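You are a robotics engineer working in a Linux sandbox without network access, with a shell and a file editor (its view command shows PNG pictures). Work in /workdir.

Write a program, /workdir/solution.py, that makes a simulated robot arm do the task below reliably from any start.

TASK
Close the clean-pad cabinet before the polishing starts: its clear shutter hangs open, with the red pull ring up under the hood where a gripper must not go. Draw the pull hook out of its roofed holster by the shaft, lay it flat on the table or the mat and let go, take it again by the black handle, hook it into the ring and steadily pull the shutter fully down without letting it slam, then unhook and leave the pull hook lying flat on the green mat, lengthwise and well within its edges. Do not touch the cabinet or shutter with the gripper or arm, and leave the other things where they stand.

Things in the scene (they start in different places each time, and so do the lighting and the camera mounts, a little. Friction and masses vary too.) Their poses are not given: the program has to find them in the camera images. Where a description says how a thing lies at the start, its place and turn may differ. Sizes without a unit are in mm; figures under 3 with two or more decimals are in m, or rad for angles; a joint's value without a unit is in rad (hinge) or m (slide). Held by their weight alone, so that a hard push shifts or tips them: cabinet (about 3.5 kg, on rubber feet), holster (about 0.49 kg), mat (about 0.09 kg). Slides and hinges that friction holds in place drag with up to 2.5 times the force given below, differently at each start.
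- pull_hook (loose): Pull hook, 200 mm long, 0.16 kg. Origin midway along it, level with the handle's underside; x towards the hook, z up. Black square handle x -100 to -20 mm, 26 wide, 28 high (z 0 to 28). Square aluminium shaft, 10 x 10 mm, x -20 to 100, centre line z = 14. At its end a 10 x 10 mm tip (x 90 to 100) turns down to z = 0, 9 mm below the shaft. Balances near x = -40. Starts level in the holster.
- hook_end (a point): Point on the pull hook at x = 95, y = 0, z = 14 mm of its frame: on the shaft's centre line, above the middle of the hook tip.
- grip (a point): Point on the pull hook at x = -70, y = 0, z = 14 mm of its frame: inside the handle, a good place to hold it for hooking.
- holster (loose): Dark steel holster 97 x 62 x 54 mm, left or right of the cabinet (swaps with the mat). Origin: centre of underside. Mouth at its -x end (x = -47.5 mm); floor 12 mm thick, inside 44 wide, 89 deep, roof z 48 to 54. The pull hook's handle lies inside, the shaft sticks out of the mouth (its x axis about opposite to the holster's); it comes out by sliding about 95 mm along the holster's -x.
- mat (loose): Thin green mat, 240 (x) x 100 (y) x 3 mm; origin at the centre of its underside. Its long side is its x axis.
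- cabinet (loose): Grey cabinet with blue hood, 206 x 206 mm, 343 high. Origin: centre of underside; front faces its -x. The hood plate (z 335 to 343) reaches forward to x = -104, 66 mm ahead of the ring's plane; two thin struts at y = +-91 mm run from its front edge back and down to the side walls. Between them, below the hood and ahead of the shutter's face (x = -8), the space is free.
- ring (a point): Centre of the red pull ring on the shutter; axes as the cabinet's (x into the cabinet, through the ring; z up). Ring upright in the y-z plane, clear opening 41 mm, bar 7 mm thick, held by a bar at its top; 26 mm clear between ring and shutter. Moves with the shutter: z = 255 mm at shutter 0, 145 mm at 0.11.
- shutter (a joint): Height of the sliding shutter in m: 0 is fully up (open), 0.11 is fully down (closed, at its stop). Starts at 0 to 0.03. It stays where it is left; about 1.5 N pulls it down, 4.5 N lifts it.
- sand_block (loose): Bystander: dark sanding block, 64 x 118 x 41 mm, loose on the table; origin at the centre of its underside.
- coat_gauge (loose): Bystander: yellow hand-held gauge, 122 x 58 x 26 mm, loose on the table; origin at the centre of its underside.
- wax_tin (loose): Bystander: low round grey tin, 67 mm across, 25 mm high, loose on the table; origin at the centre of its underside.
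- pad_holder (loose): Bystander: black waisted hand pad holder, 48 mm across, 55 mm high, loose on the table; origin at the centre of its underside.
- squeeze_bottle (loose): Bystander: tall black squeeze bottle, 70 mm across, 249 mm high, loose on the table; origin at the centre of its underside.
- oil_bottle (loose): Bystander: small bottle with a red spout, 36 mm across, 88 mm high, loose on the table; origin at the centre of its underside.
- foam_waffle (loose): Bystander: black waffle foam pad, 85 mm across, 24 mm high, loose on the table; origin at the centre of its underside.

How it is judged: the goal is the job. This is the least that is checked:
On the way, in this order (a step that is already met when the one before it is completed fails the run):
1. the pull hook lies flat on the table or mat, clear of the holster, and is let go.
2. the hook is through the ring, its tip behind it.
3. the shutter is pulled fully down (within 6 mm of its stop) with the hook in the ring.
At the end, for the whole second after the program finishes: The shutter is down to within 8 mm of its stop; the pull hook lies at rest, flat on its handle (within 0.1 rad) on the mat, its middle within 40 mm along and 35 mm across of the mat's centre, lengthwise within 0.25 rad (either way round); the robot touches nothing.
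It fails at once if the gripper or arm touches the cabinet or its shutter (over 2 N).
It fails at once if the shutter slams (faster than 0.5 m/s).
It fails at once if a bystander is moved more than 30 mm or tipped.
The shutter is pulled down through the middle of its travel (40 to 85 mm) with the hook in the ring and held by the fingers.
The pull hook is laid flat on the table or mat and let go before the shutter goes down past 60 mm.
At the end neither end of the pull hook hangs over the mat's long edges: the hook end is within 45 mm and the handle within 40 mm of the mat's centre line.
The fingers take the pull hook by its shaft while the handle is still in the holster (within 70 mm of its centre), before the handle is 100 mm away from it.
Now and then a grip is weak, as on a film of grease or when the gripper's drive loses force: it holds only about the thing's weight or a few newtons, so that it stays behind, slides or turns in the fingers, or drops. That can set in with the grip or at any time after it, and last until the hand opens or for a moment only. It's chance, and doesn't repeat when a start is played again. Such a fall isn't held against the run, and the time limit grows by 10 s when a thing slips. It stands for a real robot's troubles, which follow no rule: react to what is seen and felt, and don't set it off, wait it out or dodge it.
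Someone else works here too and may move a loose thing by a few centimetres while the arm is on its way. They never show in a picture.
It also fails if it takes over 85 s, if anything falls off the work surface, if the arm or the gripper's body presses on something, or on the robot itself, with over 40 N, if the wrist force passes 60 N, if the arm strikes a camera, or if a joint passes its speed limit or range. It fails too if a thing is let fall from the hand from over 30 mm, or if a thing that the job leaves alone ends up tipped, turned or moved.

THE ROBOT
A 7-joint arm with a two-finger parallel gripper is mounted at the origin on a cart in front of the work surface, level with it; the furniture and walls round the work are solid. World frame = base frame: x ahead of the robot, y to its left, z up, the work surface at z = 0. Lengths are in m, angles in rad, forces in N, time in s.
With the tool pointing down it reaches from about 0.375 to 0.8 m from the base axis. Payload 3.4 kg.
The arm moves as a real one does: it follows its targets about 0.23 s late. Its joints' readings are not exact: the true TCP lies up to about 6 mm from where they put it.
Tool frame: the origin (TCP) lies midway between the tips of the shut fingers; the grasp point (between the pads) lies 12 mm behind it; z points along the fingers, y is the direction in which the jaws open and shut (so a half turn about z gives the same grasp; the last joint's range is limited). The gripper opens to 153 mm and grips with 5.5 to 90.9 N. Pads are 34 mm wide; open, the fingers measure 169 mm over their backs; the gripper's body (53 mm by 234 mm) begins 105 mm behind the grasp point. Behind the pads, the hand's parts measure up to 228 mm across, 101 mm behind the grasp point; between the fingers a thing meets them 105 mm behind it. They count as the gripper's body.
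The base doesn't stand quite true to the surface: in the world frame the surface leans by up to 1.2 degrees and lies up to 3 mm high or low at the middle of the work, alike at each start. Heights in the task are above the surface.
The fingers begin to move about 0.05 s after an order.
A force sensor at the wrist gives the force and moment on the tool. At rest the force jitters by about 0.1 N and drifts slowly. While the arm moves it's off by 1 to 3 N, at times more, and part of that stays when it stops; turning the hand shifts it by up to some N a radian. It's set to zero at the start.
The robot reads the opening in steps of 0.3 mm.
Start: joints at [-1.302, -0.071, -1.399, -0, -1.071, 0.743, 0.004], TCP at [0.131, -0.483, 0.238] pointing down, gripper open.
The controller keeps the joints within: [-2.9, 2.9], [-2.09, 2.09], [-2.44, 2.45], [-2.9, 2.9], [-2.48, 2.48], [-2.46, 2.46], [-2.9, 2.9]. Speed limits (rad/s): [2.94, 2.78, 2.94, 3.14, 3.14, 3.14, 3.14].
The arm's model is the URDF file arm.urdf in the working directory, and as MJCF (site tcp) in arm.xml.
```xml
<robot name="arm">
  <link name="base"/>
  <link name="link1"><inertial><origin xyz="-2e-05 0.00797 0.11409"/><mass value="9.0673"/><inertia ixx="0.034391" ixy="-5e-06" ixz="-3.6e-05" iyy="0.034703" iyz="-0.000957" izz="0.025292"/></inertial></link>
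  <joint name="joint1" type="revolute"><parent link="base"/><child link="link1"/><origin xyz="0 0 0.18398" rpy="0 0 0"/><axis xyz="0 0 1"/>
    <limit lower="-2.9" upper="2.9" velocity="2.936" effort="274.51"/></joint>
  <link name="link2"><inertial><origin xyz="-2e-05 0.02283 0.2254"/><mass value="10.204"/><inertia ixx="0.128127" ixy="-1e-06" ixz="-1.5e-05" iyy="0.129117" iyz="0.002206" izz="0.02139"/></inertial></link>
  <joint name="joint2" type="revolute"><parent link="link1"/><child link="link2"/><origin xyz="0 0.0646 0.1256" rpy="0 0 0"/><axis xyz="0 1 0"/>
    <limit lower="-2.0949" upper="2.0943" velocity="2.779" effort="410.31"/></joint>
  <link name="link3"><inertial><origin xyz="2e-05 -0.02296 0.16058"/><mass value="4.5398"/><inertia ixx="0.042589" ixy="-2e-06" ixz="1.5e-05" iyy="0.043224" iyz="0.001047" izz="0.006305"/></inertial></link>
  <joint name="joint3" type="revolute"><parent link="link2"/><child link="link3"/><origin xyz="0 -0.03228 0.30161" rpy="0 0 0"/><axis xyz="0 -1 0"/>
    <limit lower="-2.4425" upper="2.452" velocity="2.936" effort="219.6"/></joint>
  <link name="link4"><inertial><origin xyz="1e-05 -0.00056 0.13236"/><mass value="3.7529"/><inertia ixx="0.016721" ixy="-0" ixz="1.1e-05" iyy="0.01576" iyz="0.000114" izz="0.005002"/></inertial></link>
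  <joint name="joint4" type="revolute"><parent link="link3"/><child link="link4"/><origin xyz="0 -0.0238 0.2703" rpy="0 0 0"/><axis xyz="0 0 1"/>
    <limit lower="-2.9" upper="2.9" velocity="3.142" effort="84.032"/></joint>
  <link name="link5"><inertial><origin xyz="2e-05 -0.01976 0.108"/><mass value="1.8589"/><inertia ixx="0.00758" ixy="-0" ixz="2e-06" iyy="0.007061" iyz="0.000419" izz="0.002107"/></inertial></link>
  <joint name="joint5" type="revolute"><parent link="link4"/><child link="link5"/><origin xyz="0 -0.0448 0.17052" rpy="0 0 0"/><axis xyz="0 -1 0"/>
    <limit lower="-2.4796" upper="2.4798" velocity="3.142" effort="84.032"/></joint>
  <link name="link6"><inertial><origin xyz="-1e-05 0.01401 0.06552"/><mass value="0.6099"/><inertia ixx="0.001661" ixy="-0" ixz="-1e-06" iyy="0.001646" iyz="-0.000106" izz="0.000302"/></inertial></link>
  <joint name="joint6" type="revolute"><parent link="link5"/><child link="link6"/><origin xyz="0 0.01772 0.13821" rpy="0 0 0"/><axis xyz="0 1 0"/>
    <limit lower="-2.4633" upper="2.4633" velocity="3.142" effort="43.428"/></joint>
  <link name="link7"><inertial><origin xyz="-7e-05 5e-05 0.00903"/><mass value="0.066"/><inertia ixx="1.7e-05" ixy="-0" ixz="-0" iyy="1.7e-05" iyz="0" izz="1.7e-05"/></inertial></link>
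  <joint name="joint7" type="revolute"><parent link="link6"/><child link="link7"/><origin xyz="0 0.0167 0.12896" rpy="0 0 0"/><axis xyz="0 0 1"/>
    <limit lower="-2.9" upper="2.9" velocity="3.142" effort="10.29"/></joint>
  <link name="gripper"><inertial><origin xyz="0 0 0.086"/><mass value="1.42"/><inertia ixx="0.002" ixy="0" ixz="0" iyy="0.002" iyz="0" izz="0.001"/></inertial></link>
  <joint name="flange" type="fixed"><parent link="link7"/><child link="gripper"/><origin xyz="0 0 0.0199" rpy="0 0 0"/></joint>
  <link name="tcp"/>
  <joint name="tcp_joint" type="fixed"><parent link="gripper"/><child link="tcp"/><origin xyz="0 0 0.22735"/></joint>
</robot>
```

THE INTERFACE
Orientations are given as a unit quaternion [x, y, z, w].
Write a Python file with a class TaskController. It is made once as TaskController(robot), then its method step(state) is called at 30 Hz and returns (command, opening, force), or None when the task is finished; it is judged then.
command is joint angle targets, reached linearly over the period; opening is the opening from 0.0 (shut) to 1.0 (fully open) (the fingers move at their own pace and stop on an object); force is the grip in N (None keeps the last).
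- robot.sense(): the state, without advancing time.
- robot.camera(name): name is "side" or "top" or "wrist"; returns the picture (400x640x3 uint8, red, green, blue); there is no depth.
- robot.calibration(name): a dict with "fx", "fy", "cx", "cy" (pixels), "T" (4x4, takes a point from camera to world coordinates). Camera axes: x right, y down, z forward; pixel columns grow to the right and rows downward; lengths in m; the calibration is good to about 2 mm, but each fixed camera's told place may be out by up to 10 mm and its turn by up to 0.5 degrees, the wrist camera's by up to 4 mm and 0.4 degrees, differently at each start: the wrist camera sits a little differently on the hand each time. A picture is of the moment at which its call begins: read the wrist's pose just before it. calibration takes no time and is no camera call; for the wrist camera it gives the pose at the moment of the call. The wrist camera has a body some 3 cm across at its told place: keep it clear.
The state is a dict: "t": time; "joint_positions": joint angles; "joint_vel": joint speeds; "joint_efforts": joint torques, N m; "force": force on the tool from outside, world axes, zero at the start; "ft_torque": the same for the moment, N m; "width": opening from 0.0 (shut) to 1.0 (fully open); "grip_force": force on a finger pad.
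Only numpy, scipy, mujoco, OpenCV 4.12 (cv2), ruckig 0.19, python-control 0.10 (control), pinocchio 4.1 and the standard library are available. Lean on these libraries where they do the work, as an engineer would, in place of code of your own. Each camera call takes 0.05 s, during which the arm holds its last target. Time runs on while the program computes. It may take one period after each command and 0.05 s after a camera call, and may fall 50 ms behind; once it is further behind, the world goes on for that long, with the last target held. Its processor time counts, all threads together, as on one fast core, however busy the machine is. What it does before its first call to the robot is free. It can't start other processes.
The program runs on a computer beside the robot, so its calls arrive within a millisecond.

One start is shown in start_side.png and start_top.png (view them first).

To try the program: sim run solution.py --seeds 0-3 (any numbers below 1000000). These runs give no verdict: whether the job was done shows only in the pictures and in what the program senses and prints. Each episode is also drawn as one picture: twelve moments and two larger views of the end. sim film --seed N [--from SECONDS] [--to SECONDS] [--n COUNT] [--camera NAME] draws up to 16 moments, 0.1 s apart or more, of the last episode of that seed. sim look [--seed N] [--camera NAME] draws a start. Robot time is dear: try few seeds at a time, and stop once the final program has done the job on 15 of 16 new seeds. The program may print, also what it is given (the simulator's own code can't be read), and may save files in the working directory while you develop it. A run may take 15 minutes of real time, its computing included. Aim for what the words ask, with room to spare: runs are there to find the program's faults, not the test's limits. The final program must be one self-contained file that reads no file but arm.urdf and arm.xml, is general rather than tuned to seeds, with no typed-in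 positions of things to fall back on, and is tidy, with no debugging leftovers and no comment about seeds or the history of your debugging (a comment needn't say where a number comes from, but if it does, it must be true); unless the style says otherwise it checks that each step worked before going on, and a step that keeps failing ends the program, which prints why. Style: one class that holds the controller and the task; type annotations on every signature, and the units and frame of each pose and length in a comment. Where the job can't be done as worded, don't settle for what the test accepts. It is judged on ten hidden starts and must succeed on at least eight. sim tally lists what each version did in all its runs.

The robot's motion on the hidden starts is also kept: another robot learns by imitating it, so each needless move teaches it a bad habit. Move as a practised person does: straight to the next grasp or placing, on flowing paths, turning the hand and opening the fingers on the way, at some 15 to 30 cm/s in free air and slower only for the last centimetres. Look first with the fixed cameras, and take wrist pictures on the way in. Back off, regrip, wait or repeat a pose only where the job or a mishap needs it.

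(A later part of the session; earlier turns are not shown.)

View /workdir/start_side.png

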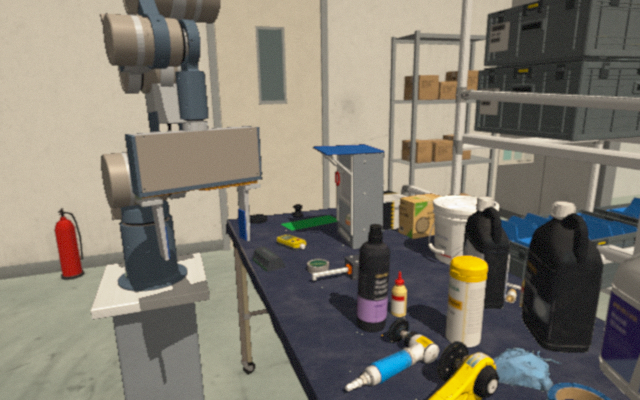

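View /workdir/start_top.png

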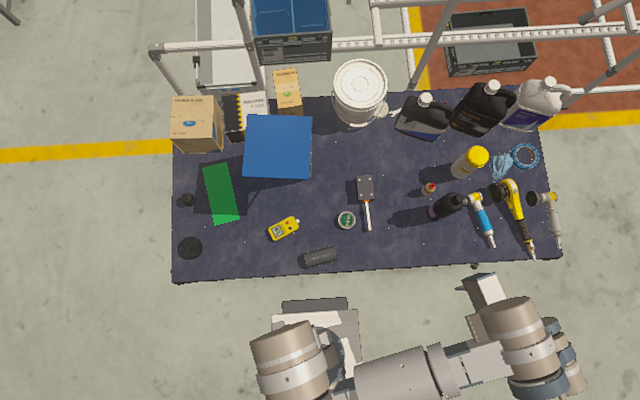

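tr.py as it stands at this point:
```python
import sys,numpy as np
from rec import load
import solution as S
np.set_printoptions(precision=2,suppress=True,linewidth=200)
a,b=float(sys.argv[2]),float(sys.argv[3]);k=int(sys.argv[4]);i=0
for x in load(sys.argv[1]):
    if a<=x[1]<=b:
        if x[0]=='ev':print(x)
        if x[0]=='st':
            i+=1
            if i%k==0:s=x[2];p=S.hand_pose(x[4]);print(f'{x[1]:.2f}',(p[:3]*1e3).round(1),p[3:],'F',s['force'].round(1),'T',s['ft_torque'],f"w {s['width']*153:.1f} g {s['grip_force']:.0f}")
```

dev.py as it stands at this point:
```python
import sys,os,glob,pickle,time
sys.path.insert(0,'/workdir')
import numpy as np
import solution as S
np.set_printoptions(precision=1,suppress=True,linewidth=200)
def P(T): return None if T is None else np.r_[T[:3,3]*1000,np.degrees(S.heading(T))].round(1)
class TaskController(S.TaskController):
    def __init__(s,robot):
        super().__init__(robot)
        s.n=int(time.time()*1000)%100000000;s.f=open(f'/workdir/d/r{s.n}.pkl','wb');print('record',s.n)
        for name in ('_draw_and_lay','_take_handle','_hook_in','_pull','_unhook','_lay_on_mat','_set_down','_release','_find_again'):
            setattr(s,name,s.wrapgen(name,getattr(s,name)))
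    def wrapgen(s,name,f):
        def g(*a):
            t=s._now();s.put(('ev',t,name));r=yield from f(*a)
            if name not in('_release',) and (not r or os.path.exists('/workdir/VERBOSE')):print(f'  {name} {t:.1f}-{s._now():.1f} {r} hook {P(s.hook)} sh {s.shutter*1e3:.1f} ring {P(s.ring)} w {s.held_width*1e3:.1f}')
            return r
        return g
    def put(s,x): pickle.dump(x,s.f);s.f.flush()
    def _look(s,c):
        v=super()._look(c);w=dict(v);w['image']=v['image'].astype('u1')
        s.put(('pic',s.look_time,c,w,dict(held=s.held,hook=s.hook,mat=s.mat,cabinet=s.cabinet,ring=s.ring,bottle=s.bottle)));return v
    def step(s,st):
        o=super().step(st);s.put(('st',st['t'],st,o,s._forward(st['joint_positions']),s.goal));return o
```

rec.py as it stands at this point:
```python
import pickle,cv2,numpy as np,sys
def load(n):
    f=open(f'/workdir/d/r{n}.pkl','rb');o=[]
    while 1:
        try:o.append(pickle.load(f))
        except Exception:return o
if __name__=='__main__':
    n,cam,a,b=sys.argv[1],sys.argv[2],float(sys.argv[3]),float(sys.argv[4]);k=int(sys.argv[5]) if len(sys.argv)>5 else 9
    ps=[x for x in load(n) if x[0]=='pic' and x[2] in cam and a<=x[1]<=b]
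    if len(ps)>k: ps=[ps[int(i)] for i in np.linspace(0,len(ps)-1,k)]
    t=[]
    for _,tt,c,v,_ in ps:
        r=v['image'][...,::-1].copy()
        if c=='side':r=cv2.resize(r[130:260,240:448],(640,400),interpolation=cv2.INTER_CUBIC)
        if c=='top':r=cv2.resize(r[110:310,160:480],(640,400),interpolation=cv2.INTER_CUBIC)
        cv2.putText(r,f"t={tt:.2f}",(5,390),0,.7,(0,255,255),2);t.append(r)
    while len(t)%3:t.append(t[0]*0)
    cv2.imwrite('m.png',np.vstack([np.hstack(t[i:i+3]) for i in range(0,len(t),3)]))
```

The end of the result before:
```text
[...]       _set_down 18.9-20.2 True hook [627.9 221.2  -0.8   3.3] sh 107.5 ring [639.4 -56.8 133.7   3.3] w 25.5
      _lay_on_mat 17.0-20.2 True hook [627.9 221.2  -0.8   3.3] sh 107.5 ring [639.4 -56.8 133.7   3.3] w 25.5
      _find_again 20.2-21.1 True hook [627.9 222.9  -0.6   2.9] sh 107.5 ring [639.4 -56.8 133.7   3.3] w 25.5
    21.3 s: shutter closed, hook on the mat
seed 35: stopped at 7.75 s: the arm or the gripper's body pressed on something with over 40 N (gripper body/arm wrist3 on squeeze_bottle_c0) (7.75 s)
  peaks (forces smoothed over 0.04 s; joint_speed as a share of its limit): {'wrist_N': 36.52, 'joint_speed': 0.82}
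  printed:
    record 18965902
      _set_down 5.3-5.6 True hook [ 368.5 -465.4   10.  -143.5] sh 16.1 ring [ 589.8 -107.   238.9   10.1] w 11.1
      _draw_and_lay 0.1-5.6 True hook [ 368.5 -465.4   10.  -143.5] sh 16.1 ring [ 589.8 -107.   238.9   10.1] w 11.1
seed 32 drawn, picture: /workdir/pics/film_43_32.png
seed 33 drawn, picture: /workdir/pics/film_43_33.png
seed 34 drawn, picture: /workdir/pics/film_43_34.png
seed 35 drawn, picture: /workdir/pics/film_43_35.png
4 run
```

```bash
cd /workdir; python3 - <<'E'
s=open('dev.py').read()
s=s.replace("def put(s,x): pickle.dump(x,s.f);s.f.flush()","""def put(s,x):
        if s.f.tell()>4e7: s.k=getattr(s,'k',0)+1;s.f=open(f'/workdir/d/r{s.n}.pkl{s.k}','wb')
        pickle.dump(x,s.f);s.f.flush()""")
open('dev.py','w').write(s)
s=open('rec.py').read()
s=s.replace("""    f=open(f'/workdir/d/r{n}.pkl','rb');o=[]
    while 1:
        try:o.append(pickle.load(f))
        except Exception:return o""","""    import glob;o=[]
    for p in sorted(glob.glob(f'/workdir/d/r{n}.pkl*')):
        f=open(p,'rb')
        while 1:
            try:o.append(pickle.load(f))
            except Exception:break
    return o""")
open('rec.py','w').write(s)
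E
sed -i "s/f\"w {s\['width'\]\*153:.1f} g {s\['grip_force'\]:.0f}\")/f\"w {s['width']*153:.1f} g {s['grip_force']:.0f}\",*([s['joint_positions'],np.abs(s['joint_vel']).max().round(1)] if len(sys.argv)>5 else []))/" tr.py
echo 32; python3 tr.py 18966074 5.5 11 4; echo 35; python3 tr.py 18965902 3 8 4 q; echo 34;  python3 tr.py 18965926 4.4 7 3 q; echo 33; python3 - <<'E'
from rec import load
import numpy as np
L=[x for x in load(18965914) if x[0]=='st'];print([(round(x[1],2),x[2]['force'].round(0)) for x in L if np.linalg.norm(x[2]['force'])>20])
E
df -h . | tail -1; python3 rec.py 18965914 side 12 26 9
```

View /workdir/m.png

```text
32
5.65 [ 438.4 -272.3   13.5] [-2.66  0.23  0.21] F [-2.6  1.8 -1.1] T [ 0.06  0.4  -0.  ] w 9.7 g 48
5.78 [ 432.9 -263.    13.3] [-2.48  0.23  0.17] F [-2.6  1.2 -0.2] T [-0.11  0.31 -0.06] w 9.7 g 48
('ev', 5.9333, '_set_down')
5.97 [ 427.4 -248.4   13.5] [-2.21  0.23  0.13] F [-1.5  0.3 -1.4] T [-0.34  0.31 -0.05] w 9.7 g 48
6.10 [ 424.8 -239.4   13.5] [-2.05  0.24  0.1 ] F [-1.9  2.1 -2.1] T [-0.11  0.5   0.2 ] w 10.0 g 8
6.23 [ 426.8 -242.3   13.7] [-2.09  0.23  0.11] F [-1.8  0.4 -2. ] T [-0.31  0.33  0.04] w 10.0 g 8
6.37 [ 423.3 -240.8   12.3] [-2.12  0.23  0.11] F [-1.7  1.5 -0.7] T [-0.07  0.06 -0.07] w 10.0 g 8
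6.50 [ 424.6 -242.1   13. ] [-2.11  0.23  0.11] F [-1.9  0.9 -1.7] T [-0.29  0.36  0.05] w 10.0 g 8
6.63 [ 424.9 -242.    12.9] [-2.09  0.23  0.11] F [-1.7  0.5 -1.5] T [-0.36  0.32  0.01] w 10.0 g 8
6.77 [ 424.1 -240.5   12.2] [-2.06  0.24  0.1 ] F [-1.3 -0.1 -0.7] T [-0.33  0.08 -0.11] w 10.0 g 8
6.90 [ 423.6 -238.2   11.8] [-2.03  0.24  0.1 ] F [-1.2 -0.   0.1] T [-0.33  0.01 -0.16] w 10.0 g 8
7.03 [ 423.  -236.2   11.5] [-2.    0.24  0.09] F [-1.  -0.1 -0. ] T [-0.32 -0.08 -0.19] w 10.0 g 8
7.17 [ 422.1 -234.5   11. ] [-1.97  0.24  0.08] F [-0.6 -0.6 -0.2] T [-0.34 -0.08 -0.2 ] w 10.0 g 8
7.30 [ 421.3 -232.7   10.5] [-1.95  0.24  0.08] F [-0.4 -0.9 -0.1] T [-0.35 -0.12 -0.22] w 10.0 g 8
7.43 [ 420.5 -230.9   10.1] [-1.92  0.24  0.07] F [-0.6 -1.   0.3] T [-0.37 -0.15 -0.21] w 10.0 g 8
7.57 [ 419.7 -229.2    9.7] [-1.89  0.24  0.07] F [-0.2 -1.1 -0.2] T [-0.37 -0.15 -0.22] w 10.0 g 8
7.70 [ 419.  -227.4    9.3] [-1.86  0.24  0.06] F [-0.1 -1.4  0.2] T [-0.36 -0.17 -0.22] w 10.0 g 8
7.83 [ 418.2 -225.6    8.8] [-1.83  0.24  0.06] F [-0.  -0.9  0.4] T [-0.36 -0.17 -0.24] w 10.0 g 8
7.97 [ 417.5 -223.9    8.4] [-1.8   0.24  0.05] F [ 0.2 -1.  -0. ] T [-0.37 -0.19 -0.21] w 10.0 g 8
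8.10 [ 416.8 -222.1    8. ] [-1.77  0.24  0.05] F [-0.  -0.9  0.7] T [-0.33 -0.2  -0.22] w 10.0 g 8
8.23 [ 416.1 -220.3    7.6] [-1.74  0.24  0.04] F [-0.1 -1.   0.2] T [-0.29 -0.19 -0.22] w 10.0 g 8
8.37 [ 415.3 -218.6    7.2] [-1.71  0.25  0.04] F [-0.2 -1.1  0.2] T [-0.3  -0.24 -0.21] w 10.0 g 8
8.50 [ 414.6 -216.8    6.8] [-1.68  0.25  0.03] F [-0.  -0.5  0.3] T [-0.3  -0.22 -0.21] w 10.0 g 8
8.63 [ 413.9 -215.1    6.4] [-1.65  0.25  0.03] F [ 0.6 -1.3  0.2] T [-0.3  -0.25 -0.21] w 10.0 g 8
8.77 [ 413.2 -213.4    6. ] [-1.62  0.25  0.02] F [ 0.6 -1.3  0.7] T [-0.29 -0.27 -0.23] w 10.0 g 8
8.90 [ 412.5 -211.6    5.6] [-1.6   0.25  0.02] F [ 0.6 -1.2  0.4] T [-0.27 -0.3  -0.23] w 10.0 g 8
9.03 [ 411.7 -209.9    5.2] [-1.57  0.25  0.01] F [ 0.7 -1.1  0.6] T [-0.28 -0.3  -0.2 ] w 10.0 g 8
9.17 [ 411.  -208.1    4.8] [-1.54  0.25  0.01] F [ 0.6 -1.2 -0.1] T [-0.29 -0.3  -0.2 ] w 10.0 g 8
9.30 [ 410.7 -206.9    4.5] [-1.52  0.25  0.  ] F [ 0.7 -1.1  0.4] T [-0.3  -0.29 -0.19] w 10.0 g 8
('ev', 9.4333, '_release')
9.43 [ 410.4 -206.4    4.4] [-1.51  0.25  0.  ] F [ 0.9 -1.   0.1] T [-0.23 -0.34 -0.23] w 10.0 g 8
('ev', 9.5667, '_take_handle')
9.57 [ 409.9 -206.3    4.3] [-1.51  0.25 -0.  ] F [-0.6 -0.5 -0.7] T [-0.33 -0.01  0.01] w 20.2 g 0
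9.75 [ 409.8 -206.2    4.3] [-1.51  0.25 -0.  ] F [-0.5 -0.6 -0.5] T [-0.38 -0.05  0.01] w 54.5 g 0
9.88 [ 409.4 -205.8    6.1] [-1.51  0.25 -0.  ] F [-0.8  0.  -1.2] T [-0.36 -0.02 -0.01] w 57.8 g 0
10.07 [ 410.7 -206.2   19.1] [-1.51  0.25 -0.  ] F [-0.5 -0.5 -0.8] T [-0.38 -0.01  0.  ] w 58.1 g 0
10.25 [ 413.6 -207.    38.3] [-1.52  0.23  0.  ] F [-0.  -1.5 -0.1] T [-0.41 -0.07  0.01] w 58.1 g 0
10.38 [ 413.  -203.4   43.7] [-1.53  0.17 -0.  ] F [-0.6 -2.3 -0.7] T [-0.43 -0.07  0.  ] w 58.1 g 0
10.57 [ 407.4 -182.9   44.2] [-1.53 -0.01 -0.02] F [ 0.4 -0.1 -0.2] T [ 0.05 -0.    0.05] w 58.1 g 0
10.70 [ 404.5 -167.7   43.8] [-1.52 -0.15 -0.02] F [-0.3  0.3  0.5] T [0.23 0.01 0.  ] w 58.1 g 0
('ev', 10.8167, '_find_again')
10.88 [ 405.6 -149.5   42.4] [-1.5  -0.29 -0.02] F [0.6 2.2 1.2] T [ 0.57 -0.05  0.  ] w 58.1 g 0
35
3.10 [ 406.  -428.1   31.8] [-2.75  0.42  0.61] F [-5.7  3.9 -1.8] T [0.69 0.92 0.05] w 30.5 g 0 [-1.12 -0.32 -2.26  0.55 -1.07 -0.46  1.4 ] 0.3
3.23 [ 405.8 -427.6   22.8] [-2.75  0.42  0.61] F [-5.5  4.2 -2.9] T [0.69 0.95 0.07] w 30.5 g 0 [-1.12 -0.29 -2.26  0.58 -1.07 -0.48  1.37] 0.3
3.37 [ 405.1 -427.    16.4] [-2.75  0.42  0.61] F [-5.5  4.4 -3.3] T [0.71 0.98 0.05] w 30.5 g 0 [-1.13 -0.28 -2.26  0.6  -1.07 -0.49  1.34] 0.1
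3.55 [ 405.5 -427.7   15.3] [-2.75  0.42  0.61] F [-5.2  4.2 -2.5] T [0.7  0.95 0.06] w 29.6 g 0 [-1.13 -0.27 -2.26  0.61 -1.07 -0.5   1.33] 0.0
3.68 [ 405.8 -428.    15.5] [-2.75  0.42  0.61] F [-5.4  3.9 -2.6] T [ 0.65  0.88 -0.04] w 11.1 g 75 [-1.13 -0.27 -2.26  0.61 -1.07 -0.5   1.33] 0.0
3.82 [ 405.8 -428.    15.3] [-2.75  0.42  0.61] F [-5.1  3.9 -2.1] T [ 0.61  0.77 -0.03] w 11.1 g 75 [-1.13 -0.27 -2.26  0.61 -1.07 -0.5   1.32] 0.0
4.00 [ 405.2 -427.9   15.5] [-2.75  0.42  0.61] F [-4.3  3.9 -3. ] T [0.71 0.72 0.08] w 11.1 g 75 [-1.13 -0.27 -2.26  0.61 -1.07 -0.5   1.33] 0.0
4.13 [ 403.  -427.7   16.8] [-2.74  0.42  0.61] F [-4.1  4.3 -3.4] T [0.74 0.86 0.11] w 11.1 g 75 [-1.14 -0.28 -2.27  0.61 -1.07 -0.49  1.32] 0.2
4.32 [ 389.3 -428.9   17. ] [-2.75  0.42  0.61] F [-4.6  4.4 -4. ] T [0.8  0.98 0.14] w 11.1 g 75 [-1.19 -0.32 -2.3   0.64 -1.07 -0.46  1.26] 0.4
4.50 [ 367.5 -431.6   16.6] [-2.75  0.42  0.61] F [-5.   3.8 -3.5] T [0.79 1.05 0.11] w 11.1 g 75 [-1.27 -0.36 -2.34  0.68 -1.07 -0.41  1.18] 0.4
4.63 [ 352.5 -433.4   16.7] [-2.75  0.42  0.61] F [-4.9  4.1 -3.3] T [0.82 1.02 0.16] w 11.1 g 75 [-1.32 -0.39 -2.37  0.7  -1.07 -0.38  1.12] 0.4
4.82 [ 330.2 -436.3   16.6] [-2.75  0.42  0.61] F [-5.5  4.2 -3.4] T [0.76 1.09 0.06] w 11.1 g 75 [-1.4  -0.43 -2.4   0.73 -1.07 -0.33  1.04] 0.4
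4.95 [ 318.3 -436.5   15.2] [-2.73  0.42  0.59] F [-5.7  5.1 -4.2] T [0.84 1.42 0.06] w 11.1 g 75 [-1.45 -0.43 -2.4   0.74 -1.07 -0.27  0.98] 0.5
5.13 [ 312.2 -444.7   16. ] [-2.66  0.43  0.53] F [-6.6  3.  -4. ] T [ 0.48  1.42 -0.05] w 11.1 g 75 [-1.51 -0.28 -2.25  0.73 -1.07 -0.14  0.89] 1.3
('ev', 5.3167, '_set_down')
5.27 [ 313.7 -455.7   18.3] [-2.53  0.44  0.43] F [-5.8  4.3 -4. ] T [0.36 1.45 0.17] w 11.1 g 75 [-1.5  -0.05 -2.01  0.66 -1.07  0.03  0.84] 2.3
5.45 [ 317.6 -494.6   23.6] [-2.35  0.45  0.32] F [-4.  -0.5 -2.1] T [-0.03  1.1   0.26] w 12.6 g 8 [-1.46  0.27 -1.6   0.56 -1.07  0.25  0.81] 1.2
('ev', 5.4833, '_release')
5.58 [ 320.5 -502.    25.7] [-2.38  0.44  0.35] F [-5.7 -0.3  0.6] T [-0.1   0.83 -0.01] w 15.8 g 0 [-1.46  0.25 -1.64  0.58 -1.07  0.22  0.81] 1.0
('ev', 5.6167, '_take_handle')
5.77 [ 317.  -489.4   21.1] [-2.37  0.45  0.32] F [-5.7  0.9 -2.1] T [-0.07  0.96  0.06] w 51.9 g 0 [-1.46  0.25 -1.64  0.57 -1.07  0.23  0.81] 0.5
5.90 [ 319.1 -505.9   28.3] [-2.35  0.44  0.34] F [-4.7 -1.1 -1.8] T [-0.17  0.89 -0.01] w 57.8 g 0 [-1.46  0.28 -1.59  0.57 -1.07  0.24  0.81] 0.2
6.08 [ 319.3 -503.9   38.1] [-2.35  0.44  0.33] F [-5.1  1.1 -3.3] T [-0.08  0.99  0.07] w 58.1 g 0 [-1.46  0.26 -1.58  0.56 -1.07  0.27  0.83] 0.2
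6.22 [ 319.6 -504.2   56.6] [-2.35  0.44  0.33] F [-4.8  1.3 -3.2] T [-0.08  0.93  0.07] w 58.1 g 0 [-1.45  0.24 -1.57  0.56 -1.07  0.3   0.85] 0.2
6.40 [ 320.2 -507.3   86.9] [-2.35  0.44  0.33] F [-5.3  0.5 -2.1] T [-0.09  0.94  0.05] w 58.1 g 0 [-1.45  0.2  -1.55  0.55 -1.07  0.34  0.88] 0.3
6.58 [ 317.4 -506.6  111.7] [-2.35  0.43  0.33] F [-4.7  0.7 -1.4] T [-0.08  0.88  0.04] w 58.1 g 0 [-1.45  0.16 -1.53  0.54 -1.07  0.39  0.91] 0.2
6.72 [ 308.4 -504.2  124.5] [-2.36  0.41  0.32] F [-4.4  0.4 -3.6] T [-0.09  0.86  0.06] w 58.1 g 0 [-1.45  0.13 -1.53  0.51 -1.07  0.41  0.93] 0.4
6.90 [ 281.2 -497.5  146.2] [-2.37  0.34  0.28] F [-4.8  0.8 -2. ] T [-0.02  0.76  0.06] w 58.1 g 0 [-1.43  0.04 -1.55  0.43 -1.07  0.44  0.97] 0.5
7.03 [ 258.5 -491.9  162.7] [-2.39  0.27  0.25] F [-6.5  0.4 -0.5] T [0.03 0.75 0.04] w 58.1 g 0 [-1.4  -0.03 -1.56  0.36 -1.07  0.47  1.02] 0.7
7.22 [ 244.4 -483.6  177.8] [-2.41  0.16  0.21] F [-5.   1.   0.7] T [0.05 0.6  0.04] w 58.1 g 0 [-1.32 -0.1  -1.57  0.24 -1.07  0.48  1.12] 0.8
7.35 [ 255.7 -476.   173.5] [-2.44  0.07  0.17] F [-4.4  2.2  0.7] T [0.16 0.48 0.03] w 58.1 g 0 [-1.19 -0.1  -1.56  0.12 -1.07  0.47  1.26] 1.2
7.58 [ 306.  -466.5  147.8] [-2.51 -0.08  0.1 ] F [-1.6  0.8  0.7] T [0.21 0.09 0.04] w 58.1 g 0 [-0.92  0.02 -1.49 -0.08 -1.07  0.46  1.58] 1.4
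7.72 [ 339.2 -463.3  128.1] [-2.56 -0.17  0.06] F [-0.3  1.1  0. ] T [ 0.28 -0.06  0.02] w 58.1 g 0 [-0.78  0.17 -1.38 -0.17 -1.07  0.5   1.77] 1.2
34
4.48 [ 518.2 -369.9   16. ] [-2.83  0.21  0.56] F [ 2.1 -0.7 -0.5] T [ 0.75  0.6  -0.03] w 11.7 g 75 [-0.34  0.02 -1.94 -0.49 -1.07 -0.33  2.85] 0.3
4.63 [ 500.5 -373.2   15.9] [-2.83  0.21  0.56] F [ 2.3 -1.6 -0.8] T [ 0.75  0.61 -0.03] w 11.7 g 75 [-0.36 -0.03 -1.98 -0.48 -1.07 -0.34  2.82] 0.3
4.73 [ 489.5 -375.4   16.3] [-2.83  0.21  0.56] F [ 2.8 -1.2 -0.4] T [ 0.74  0.58 -0.01] w 11.7 g 75 [-0.38 -0.06 -2.01 -0.47 -1.07 -0.35  2.79] 0.3
4.88 [ 471.3 -378.5   16.1] [-2.83  0.21  0.56] F [ 1.7 -1.4 -1.2] T [ 0.73  0.63 -0.07] w 11.7 g 75 [-0.41 -0.11 -2.06 -0.45 -1.07 -0.35  2.75] 0.4
4.98 [ 461.2 -378.4   15.1] [-2.81  0.21  0.56] F [ 2.  -1.1 -1.1] T [ 0.72  0.61 -0.05] w 11.7 g 75 [-0.44 -0.14 -2.08 -0.41 -1.07 -0.36  2.68] 1.0
5.13 [ 448.4 -372.7   11.5] [-2.76  0.2   0.52] F [ 1.8 -0.4 -1.4] T [ 0.76  0.71 -0.01] w 11.7 g 75 [-0.53 -0.18 -2.09 -0.25 -1.07 -0.35  2.43] 2.1
5.23 [ 440.  -367.4    8.6] [-2.69  0.19  0.48] F [ 1.8 -0.8 -1.6] T [ 0.54  0.69 -0.06] w 11.7 g 75 [-0.63 -0.19 -2.08 -0.1  -1.07 -0.32  2.17] 3.0
5.33 [ 432.5 -359.     6.2] [-2.6   0.19  0.42] F [ 1.8  0.7 -2.2] T [ 0.5   0.74 -0.01] w 11.7 g 75 [-0.74 -0.18 -2.04  0.07 -1.07 -0.25  1.86] 2.9
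5.48 [ 428.4 -352.3   10. ] [-2.42  0.2   0.34] F [ 2.5 -1.5 -0.2] T [ 0.02  0.61 -0.11] w 11.7 g 75 [-0.87 -0.12 -1.96  0.24 -1.07 -0.1   1.49] 2.1
('ev', 5.55, '_set_down')
5.58 [ 426.3 -342.1   11.4] [-2.28  0.21  0.28] F [ 0.5  1.1 -1.3] T [ 0.01  0.66 -0.03] w 11.7 g 75 [-0.91 -0.05 -1.88  0.28 -1.07  0.01  1.3 ] 1.6
('ev', 5.6167, '_release')
5.68 [ 425.6 -333.4   13.4] [-2.15  0.22  0.22] F [-0.4  4.6 -1.3] T [0.29 0.83 0.2 ] w 12.6 g 7 [-0.92  0.03 -1.79  0.29 -1.07  0.13  1.16] 0.9
('ev', 5.75, '_take_handle')
5.78 [ 433.3 -342.5   17.1] [-2.14  0.21  0.23] F [ 4.5 -2.7  1.6] T [-0.39  0.08 -0.14] w 28.7 g 0 [-0.92  0.05 -1.76  0.29 -1.07  0.12  1.16] 0.4
5.93 [ 424.3 -333.8   11. ] [-2.2   0.21  0.24] F [ 0.5  2.6 -0.4] T [0.08 0.55 0.02] w 55.1 g 0 [-0.91 -0.01 -1.83  0.29 -1.07  0.08  1.22] 0.3
6.03 [ 422.7 -333.3   11.3] [-2.22  0.21  0.25] F [ 1.2  1.5 -1.3] T [ 0.05  0.51 -0.02] w 57.8 g 0 [-0.91 -0.02 -1.85  0.29 -1.07  0.07  1.23] 0.2
6.18 [ 426.  -338.6   23.1] [-2.23  0.21  0.26] F [ 1.9  0.9 -0.3] T [-0.03  0.42 -0.06] w 58.1 g 0 [-0.91 -0.04 -1.84  0.29 -1.07  0.08  1.25] 0.1
6.28 [ 426.5 -339.5   33.3] [-2.23  0.21  0.26] F [ 2.3  0.9 -0.1] T [-0.    0.44 -0.04] w 58.1 g 0 [-0.91 -0.06 -1.83  0.28 -1.07  0.1   1.26] 0.2
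6.43 [ 424.3 -339.8   48.9] [-2.24  0.2   0.26] F [ 1.6  1.3 -0.8] T [ 0.01  0.42 -0.04] w 58.1 g 0 [-0.91 -0.09 -1.83  0.27 -1.07  0.13  1.28] 0.2
6.53 [ 418.6 -339.1   56.7] [-2.24  0.2   0.25] F [ 3.2  0.3 -0.7] T [-0.02  0.34 -0.04] w 58.1 g 0 [-0.91 -0.11 -1.83  0.26 -1.07  0.15  1.29] 0.3
6.63 [ 405.2 -336.6   64.8] [-2.23  0.17  0.24] F [ 1.7  0.7 -0.5] T [-0.    0.37 -0.03] w 58.1 g 0 [-0.9  -0.15 -1.85  0.23 -1.07  0.18  1.3 ] 0.5
6.78 [ 379.2 -332.1   80.2] [-2.2   0.13  0.23] F [1.9 0.9 0.8] T [ 0.02  0.26 -0.04] w 58.1 g 0 [-0.9  -0.23 -1.88  0.19 -1.07  0.24  1.29] 0.5
6.88 [ 358.4 -328.3   89.8] [-2.15  0.09  0.21] F [-0.2  0.9 -0. ] T [ 0.03  0.34 -0.03] w 58.1 g 0 [-0.89 -0.29 -1.9   0.15 -1.07  0.29  1.25] 0.6
33
[(8.6, array([-3., -7., 35.])), (8.63, array([-11.,  -3.,  29.])), (8.67, array([-16.,  -0.,  31.])), (8.7, array([-28.,   3.,  46.])), (8.73, array([-36.,   3.,  53.])), (8.82, array([-19.,  -3.,  28.])), (8.85, array([-12.,  -4.,  19.])), (18.03, array([-7.,  0., 22.]))]
/dev/vda        252G  3.0G   79G   4% /
```

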